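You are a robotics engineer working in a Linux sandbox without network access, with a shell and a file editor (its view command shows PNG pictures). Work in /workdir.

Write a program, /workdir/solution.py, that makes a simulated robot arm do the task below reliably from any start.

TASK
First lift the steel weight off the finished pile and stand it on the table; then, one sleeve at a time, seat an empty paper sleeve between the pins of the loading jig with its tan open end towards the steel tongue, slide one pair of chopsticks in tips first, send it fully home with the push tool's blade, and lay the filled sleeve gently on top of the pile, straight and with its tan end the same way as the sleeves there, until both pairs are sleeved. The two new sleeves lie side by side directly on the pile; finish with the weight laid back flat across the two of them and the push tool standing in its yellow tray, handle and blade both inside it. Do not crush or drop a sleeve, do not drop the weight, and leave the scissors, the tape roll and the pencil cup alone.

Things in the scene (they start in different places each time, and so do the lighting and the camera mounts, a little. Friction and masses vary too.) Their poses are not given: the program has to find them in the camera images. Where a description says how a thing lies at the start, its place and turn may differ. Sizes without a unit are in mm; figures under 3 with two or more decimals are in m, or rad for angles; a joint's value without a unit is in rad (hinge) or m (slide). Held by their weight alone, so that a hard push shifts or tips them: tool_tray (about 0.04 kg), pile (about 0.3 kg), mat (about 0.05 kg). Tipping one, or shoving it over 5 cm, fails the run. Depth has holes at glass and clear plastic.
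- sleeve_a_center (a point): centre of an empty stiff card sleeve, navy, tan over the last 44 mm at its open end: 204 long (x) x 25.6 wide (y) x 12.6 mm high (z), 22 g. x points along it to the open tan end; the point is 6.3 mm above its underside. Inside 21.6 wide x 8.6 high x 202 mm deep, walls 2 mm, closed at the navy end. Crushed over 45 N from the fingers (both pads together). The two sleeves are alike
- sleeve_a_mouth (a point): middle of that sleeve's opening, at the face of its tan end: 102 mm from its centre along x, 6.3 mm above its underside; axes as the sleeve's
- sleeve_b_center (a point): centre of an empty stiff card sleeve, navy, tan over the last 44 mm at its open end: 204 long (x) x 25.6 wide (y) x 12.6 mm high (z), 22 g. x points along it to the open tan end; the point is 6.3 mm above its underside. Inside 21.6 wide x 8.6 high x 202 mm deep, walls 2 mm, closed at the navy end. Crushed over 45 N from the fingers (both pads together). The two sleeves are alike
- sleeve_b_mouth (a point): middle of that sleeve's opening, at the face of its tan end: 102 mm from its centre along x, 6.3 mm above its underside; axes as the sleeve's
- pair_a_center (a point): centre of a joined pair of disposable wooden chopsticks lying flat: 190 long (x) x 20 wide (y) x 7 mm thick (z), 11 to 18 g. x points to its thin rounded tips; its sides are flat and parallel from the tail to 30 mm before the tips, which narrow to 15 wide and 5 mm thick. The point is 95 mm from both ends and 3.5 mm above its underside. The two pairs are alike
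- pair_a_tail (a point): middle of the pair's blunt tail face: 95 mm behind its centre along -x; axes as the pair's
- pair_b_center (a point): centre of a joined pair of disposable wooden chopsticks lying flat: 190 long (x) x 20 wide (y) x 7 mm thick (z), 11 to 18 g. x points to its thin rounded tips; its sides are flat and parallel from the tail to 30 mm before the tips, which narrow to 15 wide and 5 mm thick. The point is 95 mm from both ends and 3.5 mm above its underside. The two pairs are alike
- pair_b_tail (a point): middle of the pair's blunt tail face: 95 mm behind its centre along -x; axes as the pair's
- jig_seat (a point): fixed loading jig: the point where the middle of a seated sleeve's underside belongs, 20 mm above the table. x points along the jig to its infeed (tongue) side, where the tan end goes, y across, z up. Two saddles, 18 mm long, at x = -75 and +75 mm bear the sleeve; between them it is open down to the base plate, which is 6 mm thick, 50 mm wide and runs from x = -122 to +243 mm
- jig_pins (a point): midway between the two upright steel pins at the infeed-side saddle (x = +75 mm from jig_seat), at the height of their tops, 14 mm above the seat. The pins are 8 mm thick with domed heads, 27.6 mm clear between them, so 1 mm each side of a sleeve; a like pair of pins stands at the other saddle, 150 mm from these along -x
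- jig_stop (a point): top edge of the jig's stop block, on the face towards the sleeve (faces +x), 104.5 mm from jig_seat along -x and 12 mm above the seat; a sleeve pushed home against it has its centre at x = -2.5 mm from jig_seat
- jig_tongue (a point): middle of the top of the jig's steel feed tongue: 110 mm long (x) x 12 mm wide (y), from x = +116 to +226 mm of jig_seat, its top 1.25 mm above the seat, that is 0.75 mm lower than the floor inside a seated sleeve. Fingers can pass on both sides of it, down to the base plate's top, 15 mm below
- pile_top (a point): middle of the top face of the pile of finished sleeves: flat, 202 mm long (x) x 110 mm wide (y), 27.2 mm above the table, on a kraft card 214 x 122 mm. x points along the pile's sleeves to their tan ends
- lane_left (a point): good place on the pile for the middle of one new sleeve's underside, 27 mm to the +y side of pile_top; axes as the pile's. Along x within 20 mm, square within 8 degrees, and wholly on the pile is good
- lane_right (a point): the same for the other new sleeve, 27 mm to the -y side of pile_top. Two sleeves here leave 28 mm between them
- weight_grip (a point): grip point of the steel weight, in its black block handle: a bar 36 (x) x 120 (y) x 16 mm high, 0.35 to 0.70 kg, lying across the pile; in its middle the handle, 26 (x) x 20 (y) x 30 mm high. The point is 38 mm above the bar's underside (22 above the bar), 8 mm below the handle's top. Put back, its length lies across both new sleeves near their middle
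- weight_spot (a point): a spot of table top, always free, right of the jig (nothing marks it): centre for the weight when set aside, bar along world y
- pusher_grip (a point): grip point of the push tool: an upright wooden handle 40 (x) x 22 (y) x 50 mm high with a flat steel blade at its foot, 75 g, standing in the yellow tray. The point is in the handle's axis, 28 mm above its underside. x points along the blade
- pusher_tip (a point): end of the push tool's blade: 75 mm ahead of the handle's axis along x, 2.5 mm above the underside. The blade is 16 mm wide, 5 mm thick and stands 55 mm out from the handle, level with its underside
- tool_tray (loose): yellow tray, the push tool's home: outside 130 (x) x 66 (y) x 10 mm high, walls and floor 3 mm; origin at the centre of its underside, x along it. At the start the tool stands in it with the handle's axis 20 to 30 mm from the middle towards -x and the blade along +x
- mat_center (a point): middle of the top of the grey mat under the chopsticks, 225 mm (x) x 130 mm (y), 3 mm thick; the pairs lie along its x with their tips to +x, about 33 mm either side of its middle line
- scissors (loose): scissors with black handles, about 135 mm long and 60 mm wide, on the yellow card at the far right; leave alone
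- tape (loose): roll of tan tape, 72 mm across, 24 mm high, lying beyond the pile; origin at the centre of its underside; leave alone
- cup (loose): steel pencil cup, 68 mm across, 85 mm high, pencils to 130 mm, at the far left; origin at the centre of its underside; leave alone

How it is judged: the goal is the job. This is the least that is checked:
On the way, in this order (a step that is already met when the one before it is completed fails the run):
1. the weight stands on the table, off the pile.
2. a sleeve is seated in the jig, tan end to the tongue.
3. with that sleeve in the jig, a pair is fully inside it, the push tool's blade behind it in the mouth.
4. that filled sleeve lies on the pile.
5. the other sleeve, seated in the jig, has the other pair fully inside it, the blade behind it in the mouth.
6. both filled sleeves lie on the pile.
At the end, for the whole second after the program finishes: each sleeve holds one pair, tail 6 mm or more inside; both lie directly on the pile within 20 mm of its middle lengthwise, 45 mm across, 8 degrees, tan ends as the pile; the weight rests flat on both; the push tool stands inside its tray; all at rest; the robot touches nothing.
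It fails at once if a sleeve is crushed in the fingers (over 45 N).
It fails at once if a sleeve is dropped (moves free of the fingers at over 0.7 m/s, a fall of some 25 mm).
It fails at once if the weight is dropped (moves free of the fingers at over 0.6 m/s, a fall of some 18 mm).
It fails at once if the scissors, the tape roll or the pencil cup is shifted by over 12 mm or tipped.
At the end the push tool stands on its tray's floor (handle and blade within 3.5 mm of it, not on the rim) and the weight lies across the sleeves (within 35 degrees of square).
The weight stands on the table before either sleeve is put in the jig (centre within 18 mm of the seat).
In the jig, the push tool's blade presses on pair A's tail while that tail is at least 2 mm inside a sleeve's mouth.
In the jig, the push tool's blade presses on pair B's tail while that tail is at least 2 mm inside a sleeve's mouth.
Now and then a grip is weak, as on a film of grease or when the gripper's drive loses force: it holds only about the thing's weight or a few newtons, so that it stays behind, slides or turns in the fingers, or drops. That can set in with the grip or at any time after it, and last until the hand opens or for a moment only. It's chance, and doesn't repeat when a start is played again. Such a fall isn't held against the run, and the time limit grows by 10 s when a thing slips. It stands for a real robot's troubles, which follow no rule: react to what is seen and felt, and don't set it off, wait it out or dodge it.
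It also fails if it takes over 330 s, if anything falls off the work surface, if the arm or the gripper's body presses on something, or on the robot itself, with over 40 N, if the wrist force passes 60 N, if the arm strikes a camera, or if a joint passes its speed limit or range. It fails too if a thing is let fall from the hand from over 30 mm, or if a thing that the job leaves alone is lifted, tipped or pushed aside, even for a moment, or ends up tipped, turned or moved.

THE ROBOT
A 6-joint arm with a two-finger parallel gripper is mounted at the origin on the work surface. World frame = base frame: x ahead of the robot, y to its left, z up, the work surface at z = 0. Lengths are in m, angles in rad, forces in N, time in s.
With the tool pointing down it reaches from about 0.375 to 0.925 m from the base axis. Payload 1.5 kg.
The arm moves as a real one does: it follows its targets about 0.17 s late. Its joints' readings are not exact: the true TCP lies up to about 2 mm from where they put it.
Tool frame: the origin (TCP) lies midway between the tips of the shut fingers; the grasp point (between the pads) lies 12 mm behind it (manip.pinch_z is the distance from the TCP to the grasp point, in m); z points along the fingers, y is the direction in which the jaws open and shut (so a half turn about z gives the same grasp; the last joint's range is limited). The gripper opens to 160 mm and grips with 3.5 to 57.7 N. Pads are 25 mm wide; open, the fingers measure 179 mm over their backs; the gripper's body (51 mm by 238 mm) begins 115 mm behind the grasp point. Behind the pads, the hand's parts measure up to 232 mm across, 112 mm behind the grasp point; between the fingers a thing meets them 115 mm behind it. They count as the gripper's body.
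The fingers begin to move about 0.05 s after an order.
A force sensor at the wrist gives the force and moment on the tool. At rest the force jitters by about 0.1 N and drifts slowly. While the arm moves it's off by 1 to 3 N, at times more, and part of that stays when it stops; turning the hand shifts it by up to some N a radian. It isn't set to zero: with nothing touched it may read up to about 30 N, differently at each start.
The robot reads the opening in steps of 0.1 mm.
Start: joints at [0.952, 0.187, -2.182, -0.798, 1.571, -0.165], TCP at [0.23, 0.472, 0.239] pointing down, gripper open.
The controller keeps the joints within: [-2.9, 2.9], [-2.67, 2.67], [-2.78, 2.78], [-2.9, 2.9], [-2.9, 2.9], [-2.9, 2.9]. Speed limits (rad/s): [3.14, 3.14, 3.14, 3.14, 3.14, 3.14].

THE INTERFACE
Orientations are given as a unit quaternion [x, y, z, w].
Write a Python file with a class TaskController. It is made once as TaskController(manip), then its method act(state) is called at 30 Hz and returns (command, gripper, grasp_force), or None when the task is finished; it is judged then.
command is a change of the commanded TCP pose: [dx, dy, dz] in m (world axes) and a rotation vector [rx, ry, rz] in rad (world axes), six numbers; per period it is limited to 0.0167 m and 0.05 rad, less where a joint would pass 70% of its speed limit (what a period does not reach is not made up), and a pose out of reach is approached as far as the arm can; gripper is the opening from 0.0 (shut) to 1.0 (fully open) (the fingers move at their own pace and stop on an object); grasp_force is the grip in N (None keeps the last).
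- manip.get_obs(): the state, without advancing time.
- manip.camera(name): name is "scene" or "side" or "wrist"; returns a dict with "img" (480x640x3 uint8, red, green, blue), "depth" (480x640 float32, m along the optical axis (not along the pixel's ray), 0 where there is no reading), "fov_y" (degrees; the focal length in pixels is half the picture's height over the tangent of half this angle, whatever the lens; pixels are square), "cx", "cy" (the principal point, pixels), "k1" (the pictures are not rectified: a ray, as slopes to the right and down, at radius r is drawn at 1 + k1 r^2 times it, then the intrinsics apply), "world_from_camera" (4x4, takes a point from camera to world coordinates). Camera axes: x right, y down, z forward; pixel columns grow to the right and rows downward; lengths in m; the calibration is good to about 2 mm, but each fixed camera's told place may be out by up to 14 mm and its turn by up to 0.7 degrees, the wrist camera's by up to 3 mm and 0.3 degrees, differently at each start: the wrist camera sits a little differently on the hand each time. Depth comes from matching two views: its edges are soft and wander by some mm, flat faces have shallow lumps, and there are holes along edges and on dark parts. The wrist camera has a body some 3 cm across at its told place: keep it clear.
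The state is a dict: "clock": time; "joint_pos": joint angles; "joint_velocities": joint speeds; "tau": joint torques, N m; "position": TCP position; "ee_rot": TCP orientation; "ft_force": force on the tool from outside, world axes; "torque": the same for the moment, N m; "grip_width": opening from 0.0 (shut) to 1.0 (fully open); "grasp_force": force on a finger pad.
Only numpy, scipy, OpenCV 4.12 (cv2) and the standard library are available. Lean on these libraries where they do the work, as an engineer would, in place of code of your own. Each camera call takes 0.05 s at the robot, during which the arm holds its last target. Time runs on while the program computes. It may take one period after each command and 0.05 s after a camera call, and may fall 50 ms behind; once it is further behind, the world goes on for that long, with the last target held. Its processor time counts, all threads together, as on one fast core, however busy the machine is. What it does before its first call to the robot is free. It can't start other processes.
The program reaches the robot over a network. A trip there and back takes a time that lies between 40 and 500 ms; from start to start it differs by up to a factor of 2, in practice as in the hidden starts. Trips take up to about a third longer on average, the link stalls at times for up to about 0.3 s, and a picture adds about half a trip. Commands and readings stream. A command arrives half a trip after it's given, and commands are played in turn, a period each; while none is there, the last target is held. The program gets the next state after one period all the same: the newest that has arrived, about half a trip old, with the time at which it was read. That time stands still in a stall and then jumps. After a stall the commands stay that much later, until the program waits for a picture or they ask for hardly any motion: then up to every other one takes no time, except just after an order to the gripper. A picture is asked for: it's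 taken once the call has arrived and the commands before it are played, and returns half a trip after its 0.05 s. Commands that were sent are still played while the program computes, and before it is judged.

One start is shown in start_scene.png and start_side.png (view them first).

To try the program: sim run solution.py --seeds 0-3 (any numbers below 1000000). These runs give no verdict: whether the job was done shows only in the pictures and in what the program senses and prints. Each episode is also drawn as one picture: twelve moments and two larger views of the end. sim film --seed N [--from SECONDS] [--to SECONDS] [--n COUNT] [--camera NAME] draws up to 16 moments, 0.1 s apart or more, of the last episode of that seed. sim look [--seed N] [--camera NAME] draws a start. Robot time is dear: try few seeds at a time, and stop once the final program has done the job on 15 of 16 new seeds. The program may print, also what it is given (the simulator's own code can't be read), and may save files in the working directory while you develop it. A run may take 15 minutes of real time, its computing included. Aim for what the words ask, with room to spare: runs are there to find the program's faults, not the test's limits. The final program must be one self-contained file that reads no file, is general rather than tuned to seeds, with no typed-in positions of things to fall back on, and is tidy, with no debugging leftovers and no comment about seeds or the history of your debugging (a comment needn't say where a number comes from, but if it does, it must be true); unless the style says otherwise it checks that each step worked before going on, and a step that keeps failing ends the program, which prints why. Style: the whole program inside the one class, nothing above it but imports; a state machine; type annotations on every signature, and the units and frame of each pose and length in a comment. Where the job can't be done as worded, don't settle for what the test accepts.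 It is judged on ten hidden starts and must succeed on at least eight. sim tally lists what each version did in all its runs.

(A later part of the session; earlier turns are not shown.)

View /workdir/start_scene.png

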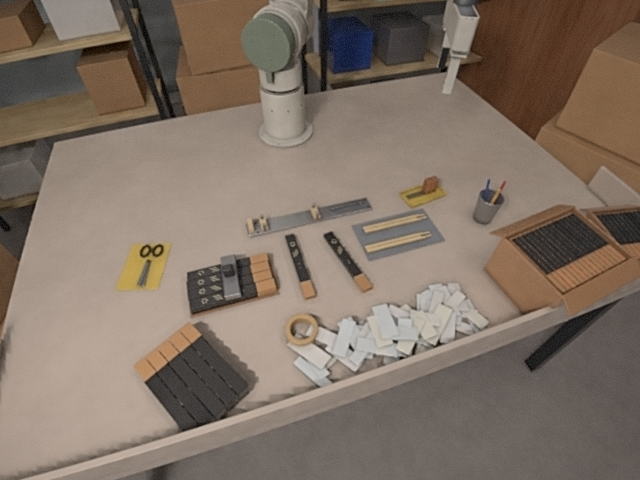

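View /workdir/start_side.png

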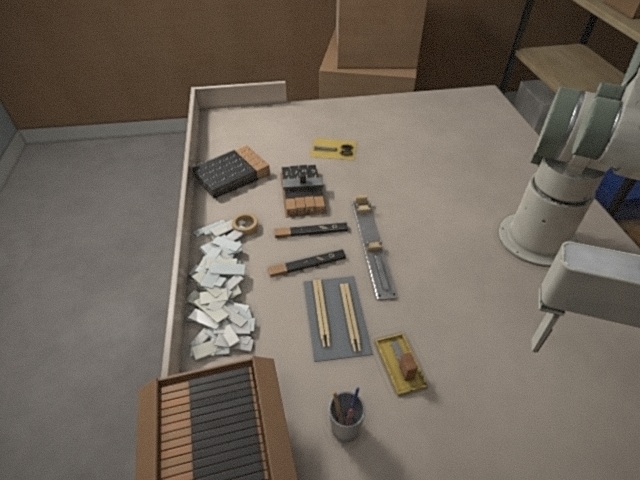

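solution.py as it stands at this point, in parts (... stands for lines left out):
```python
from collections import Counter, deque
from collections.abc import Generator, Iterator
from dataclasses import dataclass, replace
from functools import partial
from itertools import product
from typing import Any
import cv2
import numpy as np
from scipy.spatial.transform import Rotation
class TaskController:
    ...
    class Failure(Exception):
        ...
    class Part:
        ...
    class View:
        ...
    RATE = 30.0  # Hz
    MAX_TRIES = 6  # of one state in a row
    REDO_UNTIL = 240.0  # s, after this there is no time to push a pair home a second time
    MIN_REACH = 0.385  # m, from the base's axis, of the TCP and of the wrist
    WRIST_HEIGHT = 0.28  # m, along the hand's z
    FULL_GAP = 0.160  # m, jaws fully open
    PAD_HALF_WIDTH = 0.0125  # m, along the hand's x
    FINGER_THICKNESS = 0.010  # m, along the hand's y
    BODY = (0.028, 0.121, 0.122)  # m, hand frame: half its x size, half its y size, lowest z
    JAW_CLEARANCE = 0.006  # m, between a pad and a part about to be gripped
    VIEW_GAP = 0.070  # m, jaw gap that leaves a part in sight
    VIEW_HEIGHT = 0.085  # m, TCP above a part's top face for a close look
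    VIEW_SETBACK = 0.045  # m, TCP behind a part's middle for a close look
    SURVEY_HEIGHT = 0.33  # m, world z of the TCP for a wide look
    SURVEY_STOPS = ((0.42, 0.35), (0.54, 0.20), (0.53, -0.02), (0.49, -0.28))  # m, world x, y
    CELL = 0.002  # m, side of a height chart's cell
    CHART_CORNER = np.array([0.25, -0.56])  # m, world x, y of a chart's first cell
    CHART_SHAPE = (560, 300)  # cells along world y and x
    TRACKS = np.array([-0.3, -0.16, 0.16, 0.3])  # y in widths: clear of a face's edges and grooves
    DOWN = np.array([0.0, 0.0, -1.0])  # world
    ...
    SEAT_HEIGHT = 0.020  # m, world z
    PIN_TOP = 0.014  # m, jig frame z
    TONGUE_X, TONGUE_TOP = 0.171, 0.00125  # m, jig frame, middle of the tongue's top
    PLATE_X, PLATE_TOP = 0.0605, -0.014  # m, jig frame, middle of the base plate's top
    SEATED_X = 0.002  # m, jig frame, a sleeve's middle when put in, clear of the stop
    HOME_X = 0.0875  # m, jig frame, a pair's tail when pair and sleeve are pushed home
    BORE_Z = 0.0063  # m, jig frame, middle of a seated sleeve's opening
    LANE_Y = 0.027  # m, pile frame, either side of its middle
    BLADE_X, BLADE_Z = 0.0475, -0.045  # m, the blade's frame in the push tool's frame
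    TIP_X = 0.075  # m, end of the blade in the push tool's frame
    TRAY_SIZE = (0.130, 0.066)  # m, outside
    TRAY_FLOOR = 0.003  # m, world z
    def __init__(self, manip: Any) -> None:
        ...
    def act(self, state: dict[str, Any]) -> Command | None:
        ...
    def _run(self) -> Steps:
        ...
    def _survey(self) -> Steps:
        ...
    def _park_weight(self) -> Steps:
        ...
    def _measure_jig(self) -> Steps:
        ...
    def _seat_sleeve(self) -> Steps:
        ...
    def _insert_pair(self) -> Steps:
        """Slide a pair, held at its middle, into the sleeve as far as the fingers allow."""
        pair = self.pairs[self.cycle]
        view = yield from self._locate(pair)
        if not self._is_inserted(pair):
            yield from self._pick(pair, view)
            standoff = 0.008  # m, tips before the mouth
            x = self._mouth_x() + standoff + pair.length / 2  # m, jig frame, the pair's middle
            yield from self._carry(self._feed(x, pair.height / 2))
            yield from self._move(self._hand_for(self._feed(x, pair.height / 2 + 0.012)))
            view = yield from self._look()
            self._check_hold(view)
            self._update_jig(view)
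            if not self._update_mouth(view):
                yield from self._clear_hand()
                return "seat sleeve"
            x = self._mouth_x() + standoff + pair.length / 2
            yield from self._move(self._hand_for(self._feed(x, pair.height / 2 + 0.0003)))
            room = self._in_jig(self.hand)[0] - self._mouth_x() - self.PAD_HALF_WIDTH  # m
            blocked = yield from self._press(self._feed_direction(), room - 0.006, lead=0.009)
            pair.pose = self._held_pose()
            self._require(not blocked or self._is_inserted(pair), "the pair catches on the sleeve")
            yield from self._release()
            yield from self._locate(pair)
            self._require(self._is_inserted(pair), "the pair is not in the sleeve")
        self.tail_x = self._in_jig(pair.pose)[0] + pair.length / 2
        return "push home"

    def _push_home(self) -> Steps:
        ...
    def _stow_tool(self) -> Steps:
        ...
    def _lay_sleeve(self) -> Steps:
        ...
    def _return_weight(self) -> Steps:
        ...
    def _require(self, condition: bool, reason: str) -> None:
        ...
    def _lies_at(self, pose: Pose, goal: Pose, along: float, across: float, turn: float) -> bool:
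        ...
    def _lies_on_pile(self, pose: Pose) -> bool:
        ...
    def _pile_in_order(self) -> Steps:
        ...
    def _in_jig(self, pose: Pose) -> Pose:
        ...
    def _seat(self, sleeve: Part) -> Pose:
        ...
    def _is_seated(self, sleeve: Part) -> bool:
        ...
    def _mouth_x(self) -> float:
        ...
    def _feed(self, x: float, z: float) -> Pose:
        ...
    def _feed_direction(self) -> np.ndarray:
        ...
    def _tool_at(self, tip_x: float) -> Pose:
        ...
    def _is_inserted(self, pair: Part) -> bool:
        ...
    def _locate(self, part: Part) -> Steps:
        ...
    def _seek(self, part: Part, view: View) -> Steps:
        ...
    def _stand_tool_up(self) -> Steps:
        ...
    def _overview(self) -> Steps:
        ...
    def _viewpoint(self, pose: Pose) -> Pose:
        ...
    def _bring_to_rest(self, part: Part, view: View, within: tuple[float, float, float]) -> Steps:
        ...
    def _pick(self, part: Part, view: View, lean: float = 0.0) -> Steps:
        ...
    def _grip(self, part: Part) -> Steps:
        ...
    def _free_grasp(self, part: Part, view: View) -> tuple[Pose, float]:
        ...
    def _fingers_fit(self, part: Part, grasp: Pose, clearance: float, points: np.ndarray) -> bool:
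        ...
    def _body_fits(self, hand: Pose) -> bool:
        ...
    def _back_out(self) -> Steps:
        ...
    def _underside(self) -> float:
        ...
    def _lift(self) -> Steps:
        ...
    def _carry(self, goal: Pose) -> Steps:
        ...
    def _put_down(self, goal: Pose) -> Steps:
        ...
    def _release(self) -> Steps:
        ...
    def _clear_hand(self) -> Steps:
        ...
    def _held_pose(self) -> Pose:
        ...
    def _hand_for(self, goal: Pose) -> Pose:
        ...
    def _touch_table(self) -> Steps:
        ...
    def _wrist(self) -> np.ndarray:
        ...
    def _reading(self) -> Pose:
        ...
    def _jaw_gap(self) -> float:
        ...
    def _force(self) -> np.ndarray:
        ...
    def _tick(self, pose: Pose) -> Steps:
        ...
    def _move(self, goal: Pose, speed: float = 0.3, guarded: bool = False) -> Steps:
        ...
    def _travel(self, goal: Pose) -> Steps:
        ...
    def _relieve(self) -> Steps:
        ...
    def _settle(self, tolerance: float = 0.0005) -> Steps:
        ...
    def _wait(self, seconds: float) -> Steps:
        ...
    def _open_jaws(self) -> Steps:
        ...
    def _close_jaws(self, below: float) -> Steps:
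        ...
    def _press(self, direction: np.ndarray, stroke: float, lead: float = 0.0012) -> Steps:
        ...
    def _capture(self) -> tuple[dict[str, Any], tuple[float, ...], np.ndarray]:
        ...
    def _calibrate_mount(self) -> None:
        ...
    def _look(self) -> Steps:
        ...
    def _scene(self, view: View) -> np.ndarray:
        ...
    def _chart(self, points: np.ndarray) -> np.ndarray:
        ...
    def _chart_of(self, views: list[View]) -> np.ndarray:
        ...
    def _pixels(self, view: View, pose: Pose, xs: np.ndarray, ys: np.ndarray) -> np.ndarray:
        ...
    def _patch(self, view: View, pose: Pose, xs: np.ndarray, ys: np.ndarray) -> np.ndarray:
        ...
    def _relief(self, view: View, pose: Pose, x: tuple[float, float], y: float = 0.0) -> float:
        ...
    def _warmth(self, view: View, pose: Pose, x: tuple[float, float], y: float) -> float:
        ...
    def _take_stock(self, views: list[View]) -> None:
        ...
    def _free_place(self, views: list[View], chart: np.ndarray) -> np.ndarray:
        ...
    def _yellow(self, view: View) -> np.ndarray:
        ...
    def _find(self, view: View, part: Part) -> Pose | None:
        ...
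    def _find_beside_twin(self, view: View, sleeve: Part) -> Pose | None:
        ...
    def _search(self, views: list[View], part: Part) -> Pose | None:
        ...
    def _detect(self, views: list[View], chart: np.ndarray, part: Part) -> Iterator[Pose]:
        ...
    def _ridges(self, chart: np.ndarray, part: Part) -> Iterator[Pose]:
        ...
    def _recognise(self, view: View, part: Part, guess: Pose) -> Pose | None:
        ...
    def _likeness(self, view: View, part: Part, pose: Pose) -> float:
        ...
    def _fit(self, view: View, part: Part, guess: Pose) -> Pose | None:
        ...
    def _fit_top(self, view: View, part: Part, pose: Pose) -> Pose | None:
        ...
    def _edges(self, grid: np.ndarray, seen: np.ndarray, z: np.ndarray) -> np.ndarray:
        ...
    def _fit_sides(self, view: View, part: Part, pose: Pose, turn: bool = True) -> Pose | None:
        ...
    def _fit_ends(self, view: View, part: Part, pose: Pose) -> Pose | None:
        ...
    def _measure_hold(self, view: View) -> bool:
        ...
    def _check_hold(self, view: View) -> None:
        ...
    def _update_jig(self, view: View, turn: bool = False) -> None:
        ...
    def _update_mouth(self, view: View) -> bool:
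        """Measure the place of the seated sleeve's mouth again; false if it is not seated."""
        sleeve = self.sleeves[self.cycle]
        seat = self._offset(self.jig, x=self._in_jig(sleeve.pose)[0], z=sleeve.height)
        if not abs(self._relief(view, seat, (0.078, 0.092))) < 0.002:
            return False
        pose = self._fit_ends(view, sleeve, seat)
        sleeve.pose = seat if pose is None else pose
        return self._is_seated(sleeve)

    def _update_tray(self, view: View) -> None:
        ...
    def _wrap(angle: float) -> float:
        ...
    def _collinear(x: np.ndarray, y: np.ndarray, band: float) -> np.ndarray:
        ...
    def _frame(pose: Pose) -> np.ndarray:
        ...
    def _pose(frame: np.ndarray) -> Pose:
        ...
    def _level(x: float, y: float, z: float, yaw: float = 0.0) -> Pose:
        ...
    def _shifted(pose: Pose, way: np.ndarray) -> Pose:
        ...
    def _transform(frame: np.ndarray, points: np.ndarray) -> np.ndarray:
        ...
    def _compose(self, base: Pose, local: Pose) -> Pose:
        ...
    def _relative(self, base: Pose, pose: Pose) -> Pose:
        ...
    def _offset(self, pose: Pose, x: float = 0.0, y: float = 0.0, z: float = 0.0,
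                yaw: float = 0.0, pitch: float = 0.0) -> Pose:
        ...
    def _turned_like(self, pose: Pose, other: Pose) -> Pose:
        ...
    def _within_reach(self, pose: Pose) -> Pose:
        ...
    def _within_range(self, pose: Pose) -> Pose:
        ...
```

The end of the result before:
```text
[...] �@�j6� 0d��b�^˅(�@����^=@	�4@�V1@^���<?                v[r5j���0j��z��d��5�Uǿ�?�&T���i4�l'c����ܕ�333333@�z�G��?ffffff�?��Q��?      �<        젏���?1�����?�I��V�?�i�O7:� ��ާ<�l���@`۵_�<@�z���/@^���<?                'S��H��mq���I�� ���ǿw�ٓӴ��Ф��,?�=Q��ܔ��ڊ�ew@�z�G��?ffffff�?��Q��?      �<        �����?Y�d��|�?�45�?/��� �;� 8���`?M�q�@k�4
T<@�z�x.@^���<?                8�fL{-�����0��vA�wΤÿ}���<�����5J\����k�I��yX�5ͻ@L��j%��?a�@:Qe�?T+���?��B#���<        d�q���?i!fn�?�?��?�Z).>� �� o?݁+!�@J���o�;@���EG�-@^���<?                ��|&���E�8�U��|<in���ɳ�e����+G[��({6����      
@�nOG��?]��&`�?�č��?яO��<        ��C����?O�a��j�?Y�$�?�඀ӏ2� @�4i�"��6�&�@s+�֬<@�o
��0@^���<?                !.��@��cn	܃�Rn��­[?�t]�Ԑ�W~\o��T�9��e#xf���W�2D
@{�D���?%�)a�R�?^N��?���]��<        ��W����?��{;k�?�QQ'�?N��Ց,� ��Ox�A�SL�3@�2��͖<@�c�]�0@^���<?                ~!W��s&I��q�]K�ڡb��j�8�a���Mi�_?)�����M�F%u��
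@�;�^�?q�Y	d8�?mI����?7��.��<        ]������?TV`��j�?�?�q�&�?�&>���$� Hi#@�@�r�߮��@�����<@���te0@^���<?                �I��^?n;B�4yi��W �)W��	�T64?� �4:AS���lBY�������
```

```bash
cd /workdir && grep -a -n -A16 "next is 'push home'" dev/out_d.txt | head -40; grep -a -B1 -E "DIR" dev/out_[c-j].txt | head -40
```

```text
28:    51.7 s: next is 'push home'
29-       53.9 #15 locate tool [  406.6   386.     53.  -1397.3     4.6] d [-0.7  0.4  0.2  2.2  4.6]
30-       58.3 #16 hold tool True d [ 0.4  0.1 -0.4  0.  -3.5] lat [-0.   0.3]
31-       58.3 #16 jig d [-0.  -0.2  0.   0.  -0. ]
32-       61.2 #17 hold tool True d [0.  0.1 0.  0.  0.2] lat [-0.  -4.6]
33-       61.2 #17 jig d [-0.   0.3  0.   0.  -0. ]
34-       66.2 #17 press True of 28.8 went 25.7 in 4.8s Fmax [0.5 5.9 1.3]
35-       67.0 #18 hold tool True d [-0.1 -0.  -0.1  0.  -2.3] lat [-0.  -6.8]
36-    pair pushed 12.6 mm into the sleeve
37-    67.0 s: next is 'stow tool'
38-       69.7 #19 hold tool True d [0.4 0.1 0.2 0.  4.3] lat [-0.   3.3]
39-       72.3 #19 press True of 5.5 went 3.5 in 1.9s Fmax [1.2 1.6 8.6]
40-       74.2 #20 locate tool [  406.9   386.     53.  -1404.5     2.7] d [-0.7  0.8 -0.3 -4.9  2.7]
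41-    74.2 s: next is 'lay sleeve'
42-       77.5 #21 locate sleeve [ 431.4  -88.2   32.6 1541.4    1.3] d [0.7 0.9 0.  0.4 1.3]
43-       82.1 #22 hold sleeve True d [ 0.1  0.2 -0.4  0.  -1.2] lat [-0.   0.9]
44-       84.6 #22 press True of 5.5 went 4. in 2.0s Fmax [1.5 1.6 8.2]
--
58:    112.0 s: next is 'push home'
59-       114.2 #30 locate tool [  406.7   385.8    53.  -1399.2    -2.2] d [ 0.2 -0.3 -0.   5.3 -4.9]
60-       118.5 #31 hold tool True d [ 0.   0.3 -0.4  0.   0.7] lat [-0.  -0.3]
61-       118.5 #31 jig d [-0.  -0.2  0.   0.  -0. ]
62-       121.3 #32 hold tool True d [ 0.  -0.1 -0.   0.   0.9] lat [-0. -5.]
63-       121.3 #32 jig d [-0.   0.2  0.   0.  -0. ]
64-       126.2 #32 press True of 28.7 went 25.8 in 4.7s Fmax [0.5 5.8 1.4]
65-       127.1 #33 hold tool True d [0.1 0.  0.2 0.  3.1] lat [-0.  -4.2]
66-    pair pushed 12.6 mm into the sleeve
67-    127.1 s: next is 'stow tool'
68-       129.7 #34 hold tool True d [ 0.2  0.  -0.2  0.  -4.1] lat [-0.  -6.2]
69-       132.8 #34 press True of 5.5 went 3.7 in 2.3s Fmax [2.  1.7 9.7]
70-       134.8 #35 locate tool [  406.9   386.2    53.1 -1405.8     4.3] d [-0.9  0.8  0.1 -6.2  4.3]
71-    134.8 s: next is 'lay sleeve'
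72-       138.2 #36 locate sleeve [ 431.4  -88.1   32.6 1543.1   -0.2] d [ 0.9  1.1 -0.   2.  -0.2]
73-       142.5 #37 hold sleeve True d [ 0.1  0.1 -0.5  0.  -0.3] lat [ 0.  -0.3]
74-       145.0 #37 press True of 5.5 went 4.1 in 2.0s Fmax [1.6 1.6 8.9]
--
109:    53.6 s: next is 'push home'
110-       56.1 #15 locate tool [  465.4   403.6    52.9 -1329.8     3.8] d [  0.8  -0.4   0.4 -30.3   3.8]
111-       61.2 #16 hold tool True d [-0.1  0.3 -0.6  0.  -5.1] lat [-0.   7.7]
112-       61.2 #16 jig d [ 0.   0.1  0.  -0.  -0. ]
dev/out_d.txt-  printed:
dev/out_d.txt:    DIR /workdir/dev/data/d_63352
--
dev/out_d.txt-  printed:
dev/out_d.txt:    DIR /workdir/dev/data/d_68233
--
dev/out_d.txt-  printed:
dev/out_d.txt:    DIR /workdir/dev/data/d_32356
--
dev/out_d.txt-  printed:
dev/out_d.txt:    DIR /workdir/dev/data/d_30221
--
dev/out_e.txt-  printed:
dev/out_e.txt:    DIR /workdir/dev/data/e_34328
--
dev/out_e.txt-  printed:
dev/out_e.txt:    DIR /workdir/dev/data/e_19551
--
dev/out_f.txt-  printed:
dev/out_f.txt:    DIR /workdir/dev/data/f_34328
--
dev/out_f.txt-  printed:
dev/out_f.txt:    DIR /workdir/dev/data/f_19551
--
dev/out_g.txt-  printed:
dev/out_g.txt:    DIR /workdir/dev/data/g_19551
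--
dev/out_g.txt-  printed:
dev/out_g.txt:    DIR /workdir/dev/data/g_39102
--
dev/out_h.txt-  printed:
dev/out_h.txt:    DIR /workdir/dev/data/h_39102
--
dev/out_i.txt-  printed:
dev/out_i.txt:    DIR /workdir/dev/data/i_39102
--
dev/out_j.txt-  printed:
dev/out_j.txt:    DIR /workdir/dev/data/j_39102
```

```bash
cd /workdir && python3 dev/mk.py k '' "dict(tool=[8.5,None,4.5])" && sed -i 's/BODY = (0.028, 0.121, 0.122)/BODY = (0.035, 0.135, 0.114)/' dev/wrapped.py && sim run dev/wrapped.py --seeds 9 > dev/out_k.txt 2>&1; cat dev/out_k.txt | cut -c1-170
```

```text
seed 9: ran (222.01 s, 0.9 s of it while the program computed)
  peaks (forces smoothed over 0.04 s; joint_speed as a share of its limit): {'wrist_N': 19.89, 'joint_speed': 0.53}
  printed:
    DIR /workdir/dev/data/k_34328
       8.1 #4 mount [0.5 1.3 0.  0.6 0.  0. ] jig [ 440.1 -145.4   20.  1617.8    0.     0. ] park [ 460. -342.]
       15.0 #5 press True of 15. went 9.1 in 3.5s Fmax [ 7.7  7.8 17. ]
       15.0 #5 z fix -2.1
    15.0 s: next is 'park weight'
       17.0 #6 locate weight [ 590.4 -265.1   43.1    2.9   -0.2    0. ] d [ 0.8 -0.4  0.2  5.7 -0.2  0. ]
       21.1 #7 hold weight True d [-0.1  0.1 -0.7  0.  -0.5  0. ] lat [ 0.1 -1.7]
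       23.9 #7 press True of 5.5 went 4. in 2.0s Fmax [ 1.9  1.8 10.6]
       25.3 #8 locate weight [ 460.6 -342.5   15.9    5.2    0.3    0. ] d [ 0.6 -0.5 -0.1  2.3  0.3  0. ]
    25.3 s: next is 'measure jig'
       27.6 #9 jig d [0.  0.2 0.  1.6 0.  0. ]
    27.6 s: next is 'seat sleeve'
       29.8 #10 locate sleeve [621.5 -45.9  12.6  84.2   1.1  -0. ] d [ 0.6  0.  -0.  -4.7  1.1 -0. ]
       34.7 #11 hold sleeve True d [-0.5  0.  -0.6  0.  -0.5  0. ] lat [-0.1  2.6]
       34.7 #11 jig d [ 0. -0.  0. -0.  0.  0.]
       36.9 #11 press False of 16.5 went 16.5 in 1.9s Fmax [1.7 0.7 1.7]
       38.7 #12 locate sleeve [ 439.6 -140.7   32.6 1621.1    0.9   -0. ] d [ 0.4  0.1 -0.5  1.7  0.9 -0. ]
    38.7 s: next is 'insert pair'
       41.1 #13 locate pair [ 570.   261.9    9.9 1734.9    0.8    0. ] d [ 0.4  0.1  0.2 -2.7  0.8  0. ]
       47.6 #14 hold pair True d [-0.5  0.  -0.7  0.  -4.8  0. ] lat [-0.   2.2]
       47.6 #14 jig d [ 0.  -0.4  0.  -0.   0.   0. ]
       51.5 #14 press False of 84. went 84. in 3.5s Fmax [0.8 1.1 1.8]
       53.3 #15 locate pair [  434.1   -20.2    28.8 -1522.3    -6.1    -0. ] d [ 0.  -0.1 -1.3 -0.  -6.1 -0. ]
    53.3 s: next is 'push home'
       55.6 #16 locate tool [  429.6   363.3    53.  -1817.     -0.9     0. ] d [  0.2   0.7   0.1 -13.8  -0.9   0. ]
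       60.2 #17 hold tool True d [ 0.2  0.  -0.7  0.   2.1  0. ] lat [-0.  -3.9]
       60.2 #17 jig d [ 0.  -0.1  0.  -0.   0.   0. ]
       63.0 #18 hold tool True d [-0.5  0.   0.1  0.   2.4  0. ] lat [ 0.  -4.3]
       63.0 #18 jig d [ 0.   0.3  0.  -0.   0.   0. ]
       66.5 #18 INJECT drop
       68.4 #18 press True of 29.5 went 27.3 in 5.2s Fmax [0.9 6.4 5.2]
       69.5 #19 hold tool True d [-1.2 -0.1 -2.6  0.  -6.5  0. ] lat [0.  3.9]
    pair pushed 13.8 mm into the sleeve
    69.5 s: next is 'stow tool'
       72.3 #20 hold tool True d [-1.1  0.2 -0.   0.  -1.5  0. ] lat [ 0. -4.]
       75.0 #20 press True of 5.5 went 4. in 2.0s Fmax [1.9 1.7 9.6]
       76.9 #21 locate tool [  429.4   364.1    52.9 -1800.9   -14.4     0. ] d [ -0.5   0.3  -0.1   2.4 -14.4   0. ]
    76.9 s: next is 'lay sleeve'
       80.7 #22 locate sleeve [ 439.9 -145.5   32.6 1623.     0.7    0. ] d [ 0.2  0.2 -0.   3.7  0.7  0. ]
       85.3 #23 hold sleeve True d [-0.1  0.  -0.7  0.  -0.9  0. ] lat [ 0.1 -2. ]
       88.0 #23 press True of 5.5 went 4.1 in 2.2s Fmax [1.6 0.8 7. ]
       89.8 #24 locate sleeve [ 614.1 -234.7   39.8 1674.4    0.8   -0. ] d [-1.  -0.5  0.1  0.1  0.8 -0. ]
    89.8 s: next is 'seat sleeve'
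       92.1 #25 locate sleeve [612.2  31.1  12.5 101.5  -0.3  -0. ] d [ 1.1 -0.2  0.1  5.8 -0.3 -0. ]
       97.1 #26 hold sleeve True d [-0.5 -0.  -0.6  0.   0.7  0. ] lat [ 0.1 -2.3]
       97.1 #26 jig d [ 0.   0.1  0.  -0.   0.   0. ]
       99.1 #26 press False of 16.5 went 16.5 in 1.7s Fmax [0.8 0.7 1.6]
       101.0 #27 locate sleeve [ 439.7 -140.8   32.5 1616.7    0.3   -0. ] d [ 0.2  0.1 -0.6 -2.6  0.3 -0. ]
    101.0 s: next is 'insert pair'
       103.6 #28 locate pair [ 629.8  292.3   10.  1783.7    1.3    0. ] d [-0.1  0.3  0.4 -6.   1.3  0. ]
       109.9 #29 hold pair True d [-0.2  0.3 -0.5  0.  -4.7  0. ] lat [-0.1  5.3]
       109.9 #29 jig d [ 0.  -0.3  0.  -0.   0.   0. ]
       114.5 #30 hold pair True d [ 0.1  0.  -0.2  0.   3.5  0. ] lat [-0.1  5.7]
       117.7 #30 press True of 5.5 went 3.7 in 2.0s Fmax [1.7 1.2 7.2]
    118.3 s: next is 'seat sleeve'
       121.1 #31 locate sleeve [ 439.6 -140.8   32.5 1616.6   -0.5    0. ] d [ 0.1  0.1  0.  -0.2 -0.7  0. ]
    121.1 s: next is 'insert pair'
       123.8 #32 locate pair [ 630.9  292.7    9.9 1789.7    1.1   -0. ] d [ 0.  -0.8 -0.   0.   1.1 -0. ]
       130.2 #33 hold pair True d [-0.3  0.3 -0.5  0.  -4.8  0. ] lat [-0.1  5. ]
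       130.2 #33 jig d [ 0. -0.  0. -0.  0.  0.]
       134.8 #34 hold pair True d [ 0.3  0.  -0.2  0.   3.6  0. ] lat [-0.1  4. ]
       138.0 #34 press True of 5.5 went 3.7 in 2.1s Fmax [2.2 1.1 6.9]
    138.7 s: next is 'seat sleeve'
       141.5 #35 locate sleeve [ 439.5 -140.8   32.5 1617.    -0.1    0. ] d [-0.   0.1 -0.   0.5  0.4  0. ]
    141.5 s: next is 'insert pair'
       144.2 #36 locate pair [ 630.9  292.5   10.  1790.9    0.6    0. ] d [-0.1 -0.8  0.1  1.2  0.6  0. ]
       150.6 #37 hold pair True d [-0.4  0.3 -0.5  0.  -4.8  0. ] lat [-0.1  4.9]
       150.6 #37 jig d [ 0. -0.  0. -0.  0.  0.]
       155.4 #38 hold pair True d [ 0.1 -0.1 -0.2  0.   3.3  0. ] lat [-0.1  3.6]
       158.6 #38 press True of 5.5 went 3.7 in 2.1s Fmax [1.4 0.8 6.9]
    159.2 s: next is 'seat sleeve'
       162.0 #39 locate sleeve [ 439.6 -140.4   32.5 1616.9    0.5    0. ] d [ 0.4 -0.1 -0.  -0.1  0.6  0. ]
    162.0 s: next is 'insert pair'
       164.7 #40 locate pair [ 630.9  292.6   10.  1789.3    1.4   -0. ] d [-0.  -0.8  0.1 -0.4  1.4 -0. ]
       171.2 #41 hold pair True d [-0.2  0.3 -0.5  0.  -4.8  0. ] lat [-0.1  4.2]
       171.2 #41 jig d [ 0.  0.  0. -0.  0.  0.]
       175.8 #42 hold pair True d [ 0.1 -0.  -0.2  0.   3.5  0. ] lat [-0.1  4.2]
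       179.1 #42 press True of 5.5 went 3.7 in 2.2s Fmax [2.1 0.7 7.3]
    179.7 s: next is 'seat sleeve'
       182.5 #43 locate sleeve [ 439.5 -140.7   32.5 1616.    -0.1    0. ] d [-0.3  0.1  0.  -0.9 -0.6  0. ]
    182.5 s: next is 'insert pair'
       185.2 #44 locate pair [ 630.8  292.7   10.  1790.2    1.    -0. ] d [ 0.1 -0.7  0.   0.5  1.  -0. ]
       191.6 #45 hold pair True d [-0.2  0.3 -0.5  0.  -5.2  0. ] lat [-0.1  3. ]
       191.6 #45 jig d [ 0. -0.  0. -0.  0.  0.]
       196.2 #46 hold pair True d [-0.2  0.  -0.2  0.   3.6  0. ] lat [-0.1  3.5]
       199.7 #46 press True of 5.5 went 3.7 in 2.3s Fmax [2.2 0.6 7.2]
    200.4 s: next is 'seat sleeve'
       203.2 #47 locate sleeve [ 439.5 -140.7   32.5 1617.7    0.6   -0. ] d [ 0.  -0.  -0.   1.7  0.7  0. ]
    203.2 s: next is 'insert pair'
       205.9 #48 locate pair [ 630.8  293.1   10.  1789.4   -0.4   -0. ] d [ 0.5 -0.8  0.1 -0.3 -0.4 -0. ]
       212.3 #49 hold pair True d [-0.6  0.3 -0.5  0.  -3.6  0. ] lat [-0.1  2.7]
       212.3 #49 jig d [ 0. -0.  0. -0.  0.  0.]
       216.9 #50 hold pair True d [ 0.4 -0.1 -0.3  0.   4.6  0. ] lat [-0.1  3.6]
       220.0 #50 press True of 5.5 went 3.8 in 2.0s Fmax [2.  0.6 6.7]
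    220.7 s: next is 'seat sleeve'
    giving up: 'seat sleeve' keeps failing
seed 9 drawn, picture: /workdir/pics/film_28_9.png
1 run
```

```bash
cd /workdir/dev && cat off.py util.py | head -90; cat > a9.py <<'E'
from off import *
import cv2
ims=[]
for i in (14,29):
  t=mk(); c=load('k_34328/%03d.pkl'%i); restore(t,c); v=look(t,c)
  print(i,c['ctx']['hold'].round(4), t._in_jig(t.hand).round(4))
  s=t.sleeves[t.cycle]
  seat=t._offset(t.jig,x=t._in_jig(s.pose)[0],z=s.height)
  print([round(t._relief(v,seat,(x,x+.005))*1000,1) for x in np.arange(0.05,0.11,0.005)], t._fit_ends(v,s,seat))
  ims.append(c['img'][...,::-1])
cv2.imwrite('/workdir/m.png',np.hstack(ims))
E
python3 a9.py
```

View /workdir/m.png

```text
import sys; sys.path.insert(0,'/workdir')
from util import *
import time
from solution import TaskController as TC
np.set_printoptions(precision=4,suppress=True,linewidth=170)
class M:
    def camera(s,n): return s.c
def mk():
    m=M(); t=TC(m)
    def none(*a,**k):
        return; yield
    t.forces.append(np.zeros(3)); t._settle=none; t._wait=none
    return t
def run(g):
    try:
        while True: next(g)
    except StopIteration as e: return e.value
def look(t,c,cal=False):
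    t.manip.c=c; t.state=c['st']
    if cal: t._calibrate_mount()
    return run(t._look())
def restore(t,d,i):
    c=load(d+'/%03d.pkl'%i); x=c['ctx']
    six=lambda p: p if p is None or len(p)==6 else np.r_[p,0]
    for k in ('hand','hold','jig'): x[k]=six(x[k])
    x['poses']=[six(p) for p in x['poses']]
    for k in ('hand','hold','jig','cycle','table_z','mount_fix','mount_fix_z','hand_from_camera'): setattr(t,k,x[k].copy() if hasattr(x[k],'copy') else x[k])
    for p,q in zip(t.sleeves+t.pairs+[t.weight,t.tool,t.pile],x['poses']): p.pose=q; p.rest=q
    t.held={None:None,'sleeve':t.sleeves[min(t.cycle,1)],'pair':t.pairs[min(t.cycle,1)],'tool':t.tool,'weight':t.weight}[x['held']]
    return c,look(t,c)
def show(d,ids,lo=-.005,hi=.07):
    C=[load(d+'/%03d.pkl'%i) for i in ids]
    mosaic([c['img'] for c in C]+[hmap(c,lo,hi) for c in C],cols=len(C))
def trace(t,v,p,g):
    q=g; print('guess',g)
    for f in (t._fit_top,t._fit_sides,t._fit_ends)*2:
        q=f(v,p,q); print('    ',f.__name__,q)
        if q is None: return
    print('     like',t._likeness(v,p,q),t._likeness(v,p,t._offset(q,yaw=np.pi)))
import numpy as np, cv2, pickle
from scipy.spatial.transform import Rotation as R
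def load(f): return pickle.load(open('/workdir/dev/data/'+f,'rb'))
def mosaic(ims,fn='/workdir/m.png',cols=2):
    h=max(i.shape[0] for i in ims); w=max(i.shape[1] for i in ims)
    ims=[np.dstack([i]*3) if i.ndim==2 else i for i in ims]
    ims=[np.pad(i,((0,h-i.shape[0]),(0,w-i.shape[1]),(0,0))) for i in ims]
    while len(ims)%cols: ims.append(np.zeros_like(ims[0]))
    cv2.imwrite(fn,np.vstack([np.hstack(ims[i:i+cols]) for i in range(0,len(ims),cols)])[...,::-1].astype(np.uint8))
def cloud(c):
    f=240/np.tan(np.radians(c['fov_y'])/2)
    u,v=np.meshgrid(np.arange(640),np.arange(480))
    x=(u-c['cx'])/f;y=(v-c['cy'])/f
    a,b=x,y
    for i in range(8):
        k=1+c['k1']*(a*a+b*b);a=x/k;b=y/k
    P=np.dstack([a,b,np.ones_like(a)])*c['depth'][...,None]
    T=c['world_from_camera']; W=P@T[:3,:3].T+T[:3,3]; W[c['depth']<=0]=np.nan
    return W
def proj(c,P):
    f=240/np.tan(np.radians(c['fov_y'])/2);T=c['world_from_camera']
    Q=(P-T[:3,3])@T[:3,:3]; a=Q[...,:2]/Q[...,2:]; k=1+c['k1']*(a*a).sum(-1,keepdims=True)
    return a*k*f+[c['cx'],c['cy']]
def hmap(c,lo=-0.005,hi=0.04):
    z=cloud(c)[...,2]; im=cv2.applyColorMap(np.nan_to_num(np.clip((z-lo)/(hi-lo),0,1)*255).astype(np.uint8),cv2.COLORMAP_TURBO)[...,::-1].copy(); im[np.isnan(z)]=0
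    return im
Traceback (most recent call last):
  File "/workdir/dev/a9.py", line 5, in <module>
    t=mk(); c=load('k_34328/%03d.pkl'%i); restore(t,c); v=look(t,c)
                                          ~~~~~~~^^^^^
TypeError: restore() missing 1 required positional argument: 'i'
```

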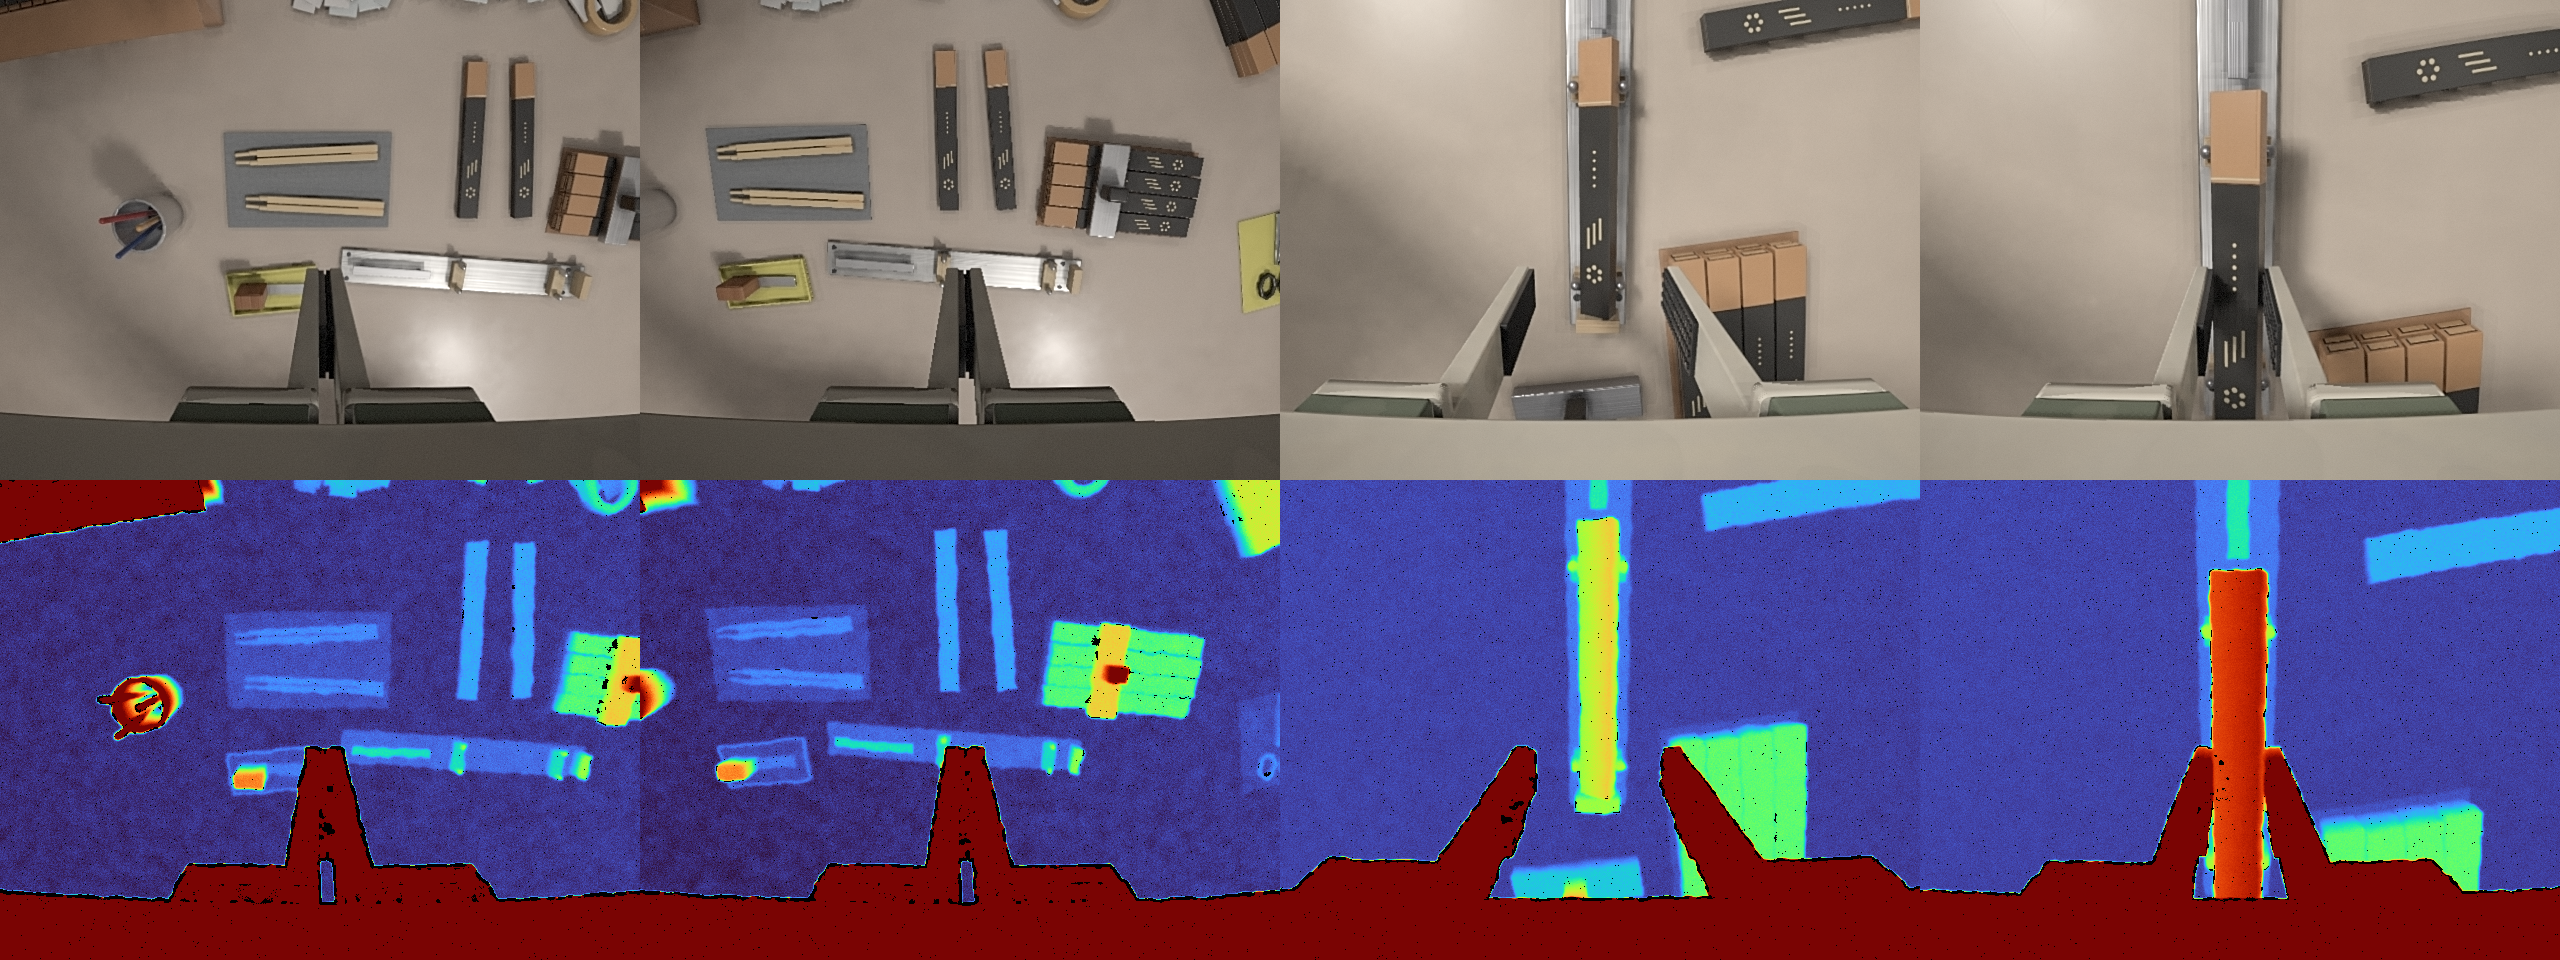

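```bash
cd /workdir/dev && cat > a9.py <<'E'
from off import *
for i in (14,29):
  t=mk(); c,v=restore(t,'k_34328',i)
  print(i,c['ctx']['hold'].round(4), t._in_jig(t.hand).round(4))
  s=t.sleeves[t.cycle]
  seat=t._offset(t.jig,x=t._in_jig(s.pose)[0],z=s.height)
  print([round(t._relief(v,seat,(x,x+.005))*1000,1) for x in np.arange(0.05,0.11,0.005)], t._fit_ends(v,s,seat))
show('k_34328',[14,29])
E
python3 a9.py
```

View /workdir/m.png

```text
14 [0.     0.     0.0056 0.     0.     0.    ] [0.2074 0.     0.0162 3.1416 0.     0.    ]
[nan, nan, -0.1, -0.1, -0.1, -0.2, -0.1, -0.1, -0.1, -0.1, -9.8, -26.5] [ 0.4397 -0.1411  0.0326  1.6194  0.      0.    ]
29 [0.045  0.     0.0056 0.     0.     0.    ] [0.2522 0.     0.0162 3.1416 0.     0.    ]
[nan, nan, nan, nan, nan, nan, nan, nan, nan, nan, nan, -26.4] None
```

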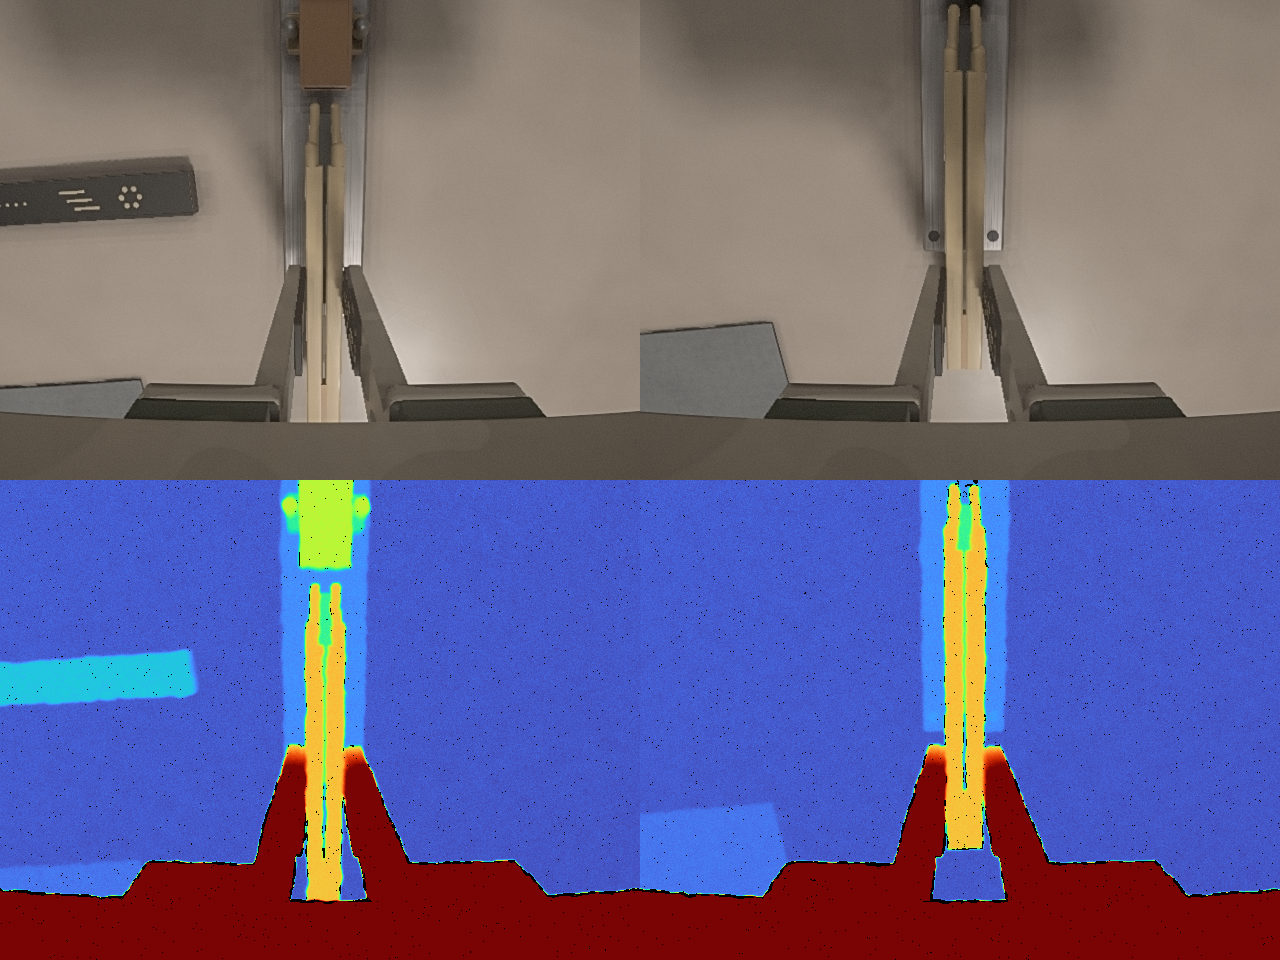

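```bash
cd /workdir && python3 - <<'E'
s=open('solution.py').read()
a='''        """Measure the place of the seated sleeve's mouth again; false if it is not seated."""
'''
b='''        """Measure the seated sleeve's mouth again, if in sight; false if it is not seated."""
'''
assert a in s; s=s.replace(a,b)
a='''        if not abs(self._relief(view, seat, (0.078, 0.092))) < 0.002:
'''
b='''        if 0.002 < abs(self._relief(view, seat, (0.078, 0.092))) < 0.05:  # m; higher is the hand
'''
assert a in s; s=s.replace(a,b)
a='''"""Slide a pair, held at its middle, into'''
assert a in s; s=s.replace(a,'''"""Slide a pair, held by its sides, into''')
open('solution.py','w').write(s)
E
awk 'length>100' solution.py
python3 dev/mk.py l '' "dict(tool=[4.5,None,None,7.0])" && sed -i 's/BODY = (0.028, 0.121, 0.122)/BODY = (0.035, 0.135, 0.114)/' dev/wrapped.py && sim run dev/wrapped.py --seeds 9 > dev/out_l.txt 2>&1; cat dev/out_l.txt | cut -c1-150 | grep -v "jig d"
```

```text
seed 9: ran (210.72 s, 2.16 s of it while the program computed)
  peaks (forces smoothed over 0.04 s; joint_speed as a share of its limit): {'wrist_N': 19.9, 'joint_speed': 0.53}
  printed:
    DIR /workdir/dev/data/l_34328
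       8.1 #4 mount [0.5 1.3 0.  0.6 0.  0. ] jig [ 440.1 -145.4   20.  1617.8    0.     0. ] park [ 460. -342.]
       15.1 #5 press True of 15. went 9.1 in 3.5s Fmax [ 7.8  7.6 16.9]
       15.1 #5 z fix -2.1
    15.1 s: next is 'park weight'
       17.0 #6 locate weight [ 590.5 -265.    43.1    5.9    0.5   -0. ] d [ 0.9 -0.4  0.2  8.7  0.5 -0. ]
       21.1 #7 hold weight True d [ 0.3 -0.1 -0.7  0.   0.7  0. ] lat [ 0.2 -5.4]
       23.9 #7 press True of 5.5 went 4. in 2.0s Fmax [ 1.8  2.  10.7]
       25.3 #8 locate weight [ 459.9 -342.3   15.9    4.     0.2   -0. ] d [-0.1 -0.3 -0.1 -1.8  0.2 -0. ]
    25.3 s: next is 'measure jig'
    27.6 s: next is 'seat sleeve'
       29.8 #10 locate sleeve [621.4 -45.9  12.6  84.2   1.2   0. ] d [ 0.5  0.  -0.  -4.7  1.2  0. ]
       34.7 #11 hold sleeve True d [-0.5  0.  -0.6  0.  -0.7  0. ] lat [-0.1  2.7]
       37.0 #11 press False of 16.5 went 16.5 in 2.0s Fmax [1.7 0.7 1.8]
       38.8 #12 locate sleeve [ 439.6 -140.4   32.6 1621.1    1.1    0. ] d [ 0.7  0.1 -0.5  1.7  1.1  0. ]
    38.8 s: next is 'insert pair'
       41.2 #13 locate pair [ 569.9  262.     9.9 1733.4    1.    -0. ] d [ 0.5  0.1  0.2 -4.2  1.  -0. ]
       47.7 #14 hold pair True d [-0.7  0.  -0.6  0.  -6.2  0. ] lat [-0.   1.1]
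       51.6 #14 press False of 83.9 went 83.9 in 3.5s Fmax [0.7 0.9 2.4]
       53.4 #15 locate pair [  434.2   -19.     28.8 -1521.7    -7.1    -0. ] d [-1.2  0.1 -1.3  0.5 -7.1 -0. ]
    53.4 s: next is 'push home'
       55.6 #16 locate tool [  429.7   363.2    53.  -1814.3    -6.6     0. ] d [  0.3   0.8   0.1 -11.1  -6.6   0. ]
       60.3 #17 hold tool True d [ 0.5  0.1 -0.7  0.   8.5  0. ] lat [-0.  -3.6]
       62.5 #17 INJECT drop
       63.1 #18 hold tool True d [-0.1 -0.  -2.8  0.  -0.6  0. ] lat [0.  5.7]
       68.1 #18 press False of 29.4 went 29.4 in 4.7s Fmax [0.5 0.7 1.4]
       69.1 #19 hold tool True d [-18.9   0.2  -2.    0.  -32.6   0. ] lat [0.  2.5]
    69.1 s: 'push home' failed: the tool has moved in the fingers
       71.8 #20 hold tool True d [ -1.6  -0.   -2.2   0.  -55.6   0. ] lat [-0.  -2.2]
       74.9 #20 press True of 6.5 went 5.1 in 2.5s Fmax [2.4 1.6 9.7]
       76.9 #21 locate tool [  429.    362.3    52.9 -1800.6    -4.8     0. ] d [ 1.3  0.3  0.   2.6 -4.8  0. ]
       81.5 #22 hold tool True d [ 0.   0.1 -0.6  0.   7.3  0. ] lat [-0.  -3.8]
       84.3 #23 hold tool True d [-0.3 -0.1 -0.   0.  -0.3  0. ] lat [ -0.  -10.4]
       89.3 #23 press True of 29.4 went 25.1 in 4.9s Fmax [0.8 6.2 5.5]
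       90.2 #24 hold tool True d [-0.1  0.1 -2.5  0.  -5.1  0. ] lat [-0.  -5.9]
    pair pushed 12.7 mm into the sleeve
    90.2 s: next is 'stow tool'
       93.0 #25 hold tool True d [ 0.1  0.1  0.   0.  -0.1  0. ] lat [ 0.  -0.3]
       95.7 #25 press True of 5.5 went 3.9 in 2.0s Fmax [1.8 1.7 8.8]
       97.6 #26 locate tool [  429.5   364.4    52.9 -1803.8    -0.4     0. ] d [-0.8  0.3 -0.2 -0.6 -0.4  0. ]
    97.6 s: next is 'lay sleeve'
       101.5 #27 locate sleeve [ 439.9 -146.4   32.6 1621.     0.3   -0. ] d [-0.6  0.3 -0.   1.7  0.3 -0. ]
       106.0 #28 hold sleeve True d [ 0.7  0.  -0.6  0.  -1.1  0. ] lat [ 0.  -0.6]
       109.3 #28 press True of 5.5 went 4.1 in 2.8s Fmax [2.4 1.3 7.4]
       111.1 #29 locate sleeve [ 614.  -233.8   39.7 1674.5    0.7   -0. ] d [-0.1 -0.4  0.   0.3  0.7 -0. ]
    111.1 s: next is 'seat sleeve'
       113.4 #30 locate sleeve [612.5  31.2  12.5 101.   -0.1  -0. ] d [ 1.4 -0.2  0.1  5.3 -0.1 -0. ]
       118.4 #31 hold sleeve True d [-0.9 -0.  -0.6  0.   0.3  0. ] lat [ 0.1 -3.2]
       120.4 #31 press False of 16.5 went 16.5 in 1.7s Fmax [0.6 0.7 1.5]
       122.2 #32 locate sleeve [ 439.5 -140.6   32.5 1618.4    0.6    0. ] d [ 0.5  0.1 -0.6 -0.9  0.6  0. ]
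    122.2 s: next is 'insert pair'
       124.8 #33 locate pair [ 629.7  292.6   10.  1785.1    0.3   -0. ] d [ 0.3  0.4  0.4 -4.6  0.3 -0. ]
       131.2 #34 hold pair True d [-0.6  0.3 -0.5  0.  -4.7  0. ] lat [-0.1  5.7]
       136.8 #34 press False of 129. went 129. in 5.3s Fmax [1.  1.2 1.8]
    147.2 s: 'insert pair' failed: the pair is nowhere to be seen
    159.7 s: 'insert pair' failed: the pair is nowhere to be seen
    171.8 s: 'insert pair' failed: the pair is nowhere to be seen
    184.3 s: 'insert pair' failed: the pair is nowhere to be seen
    196.7 s: 'insert pair' failed: the pair is nowhere to be seen
    209.1 s: 'insert pair' failed: the pair is nowhere to be seen
    giving up: 'insert pair' keeps failing
seed 9 drawn, picture: /workdir/pics/film_29_9.png
1 run
```

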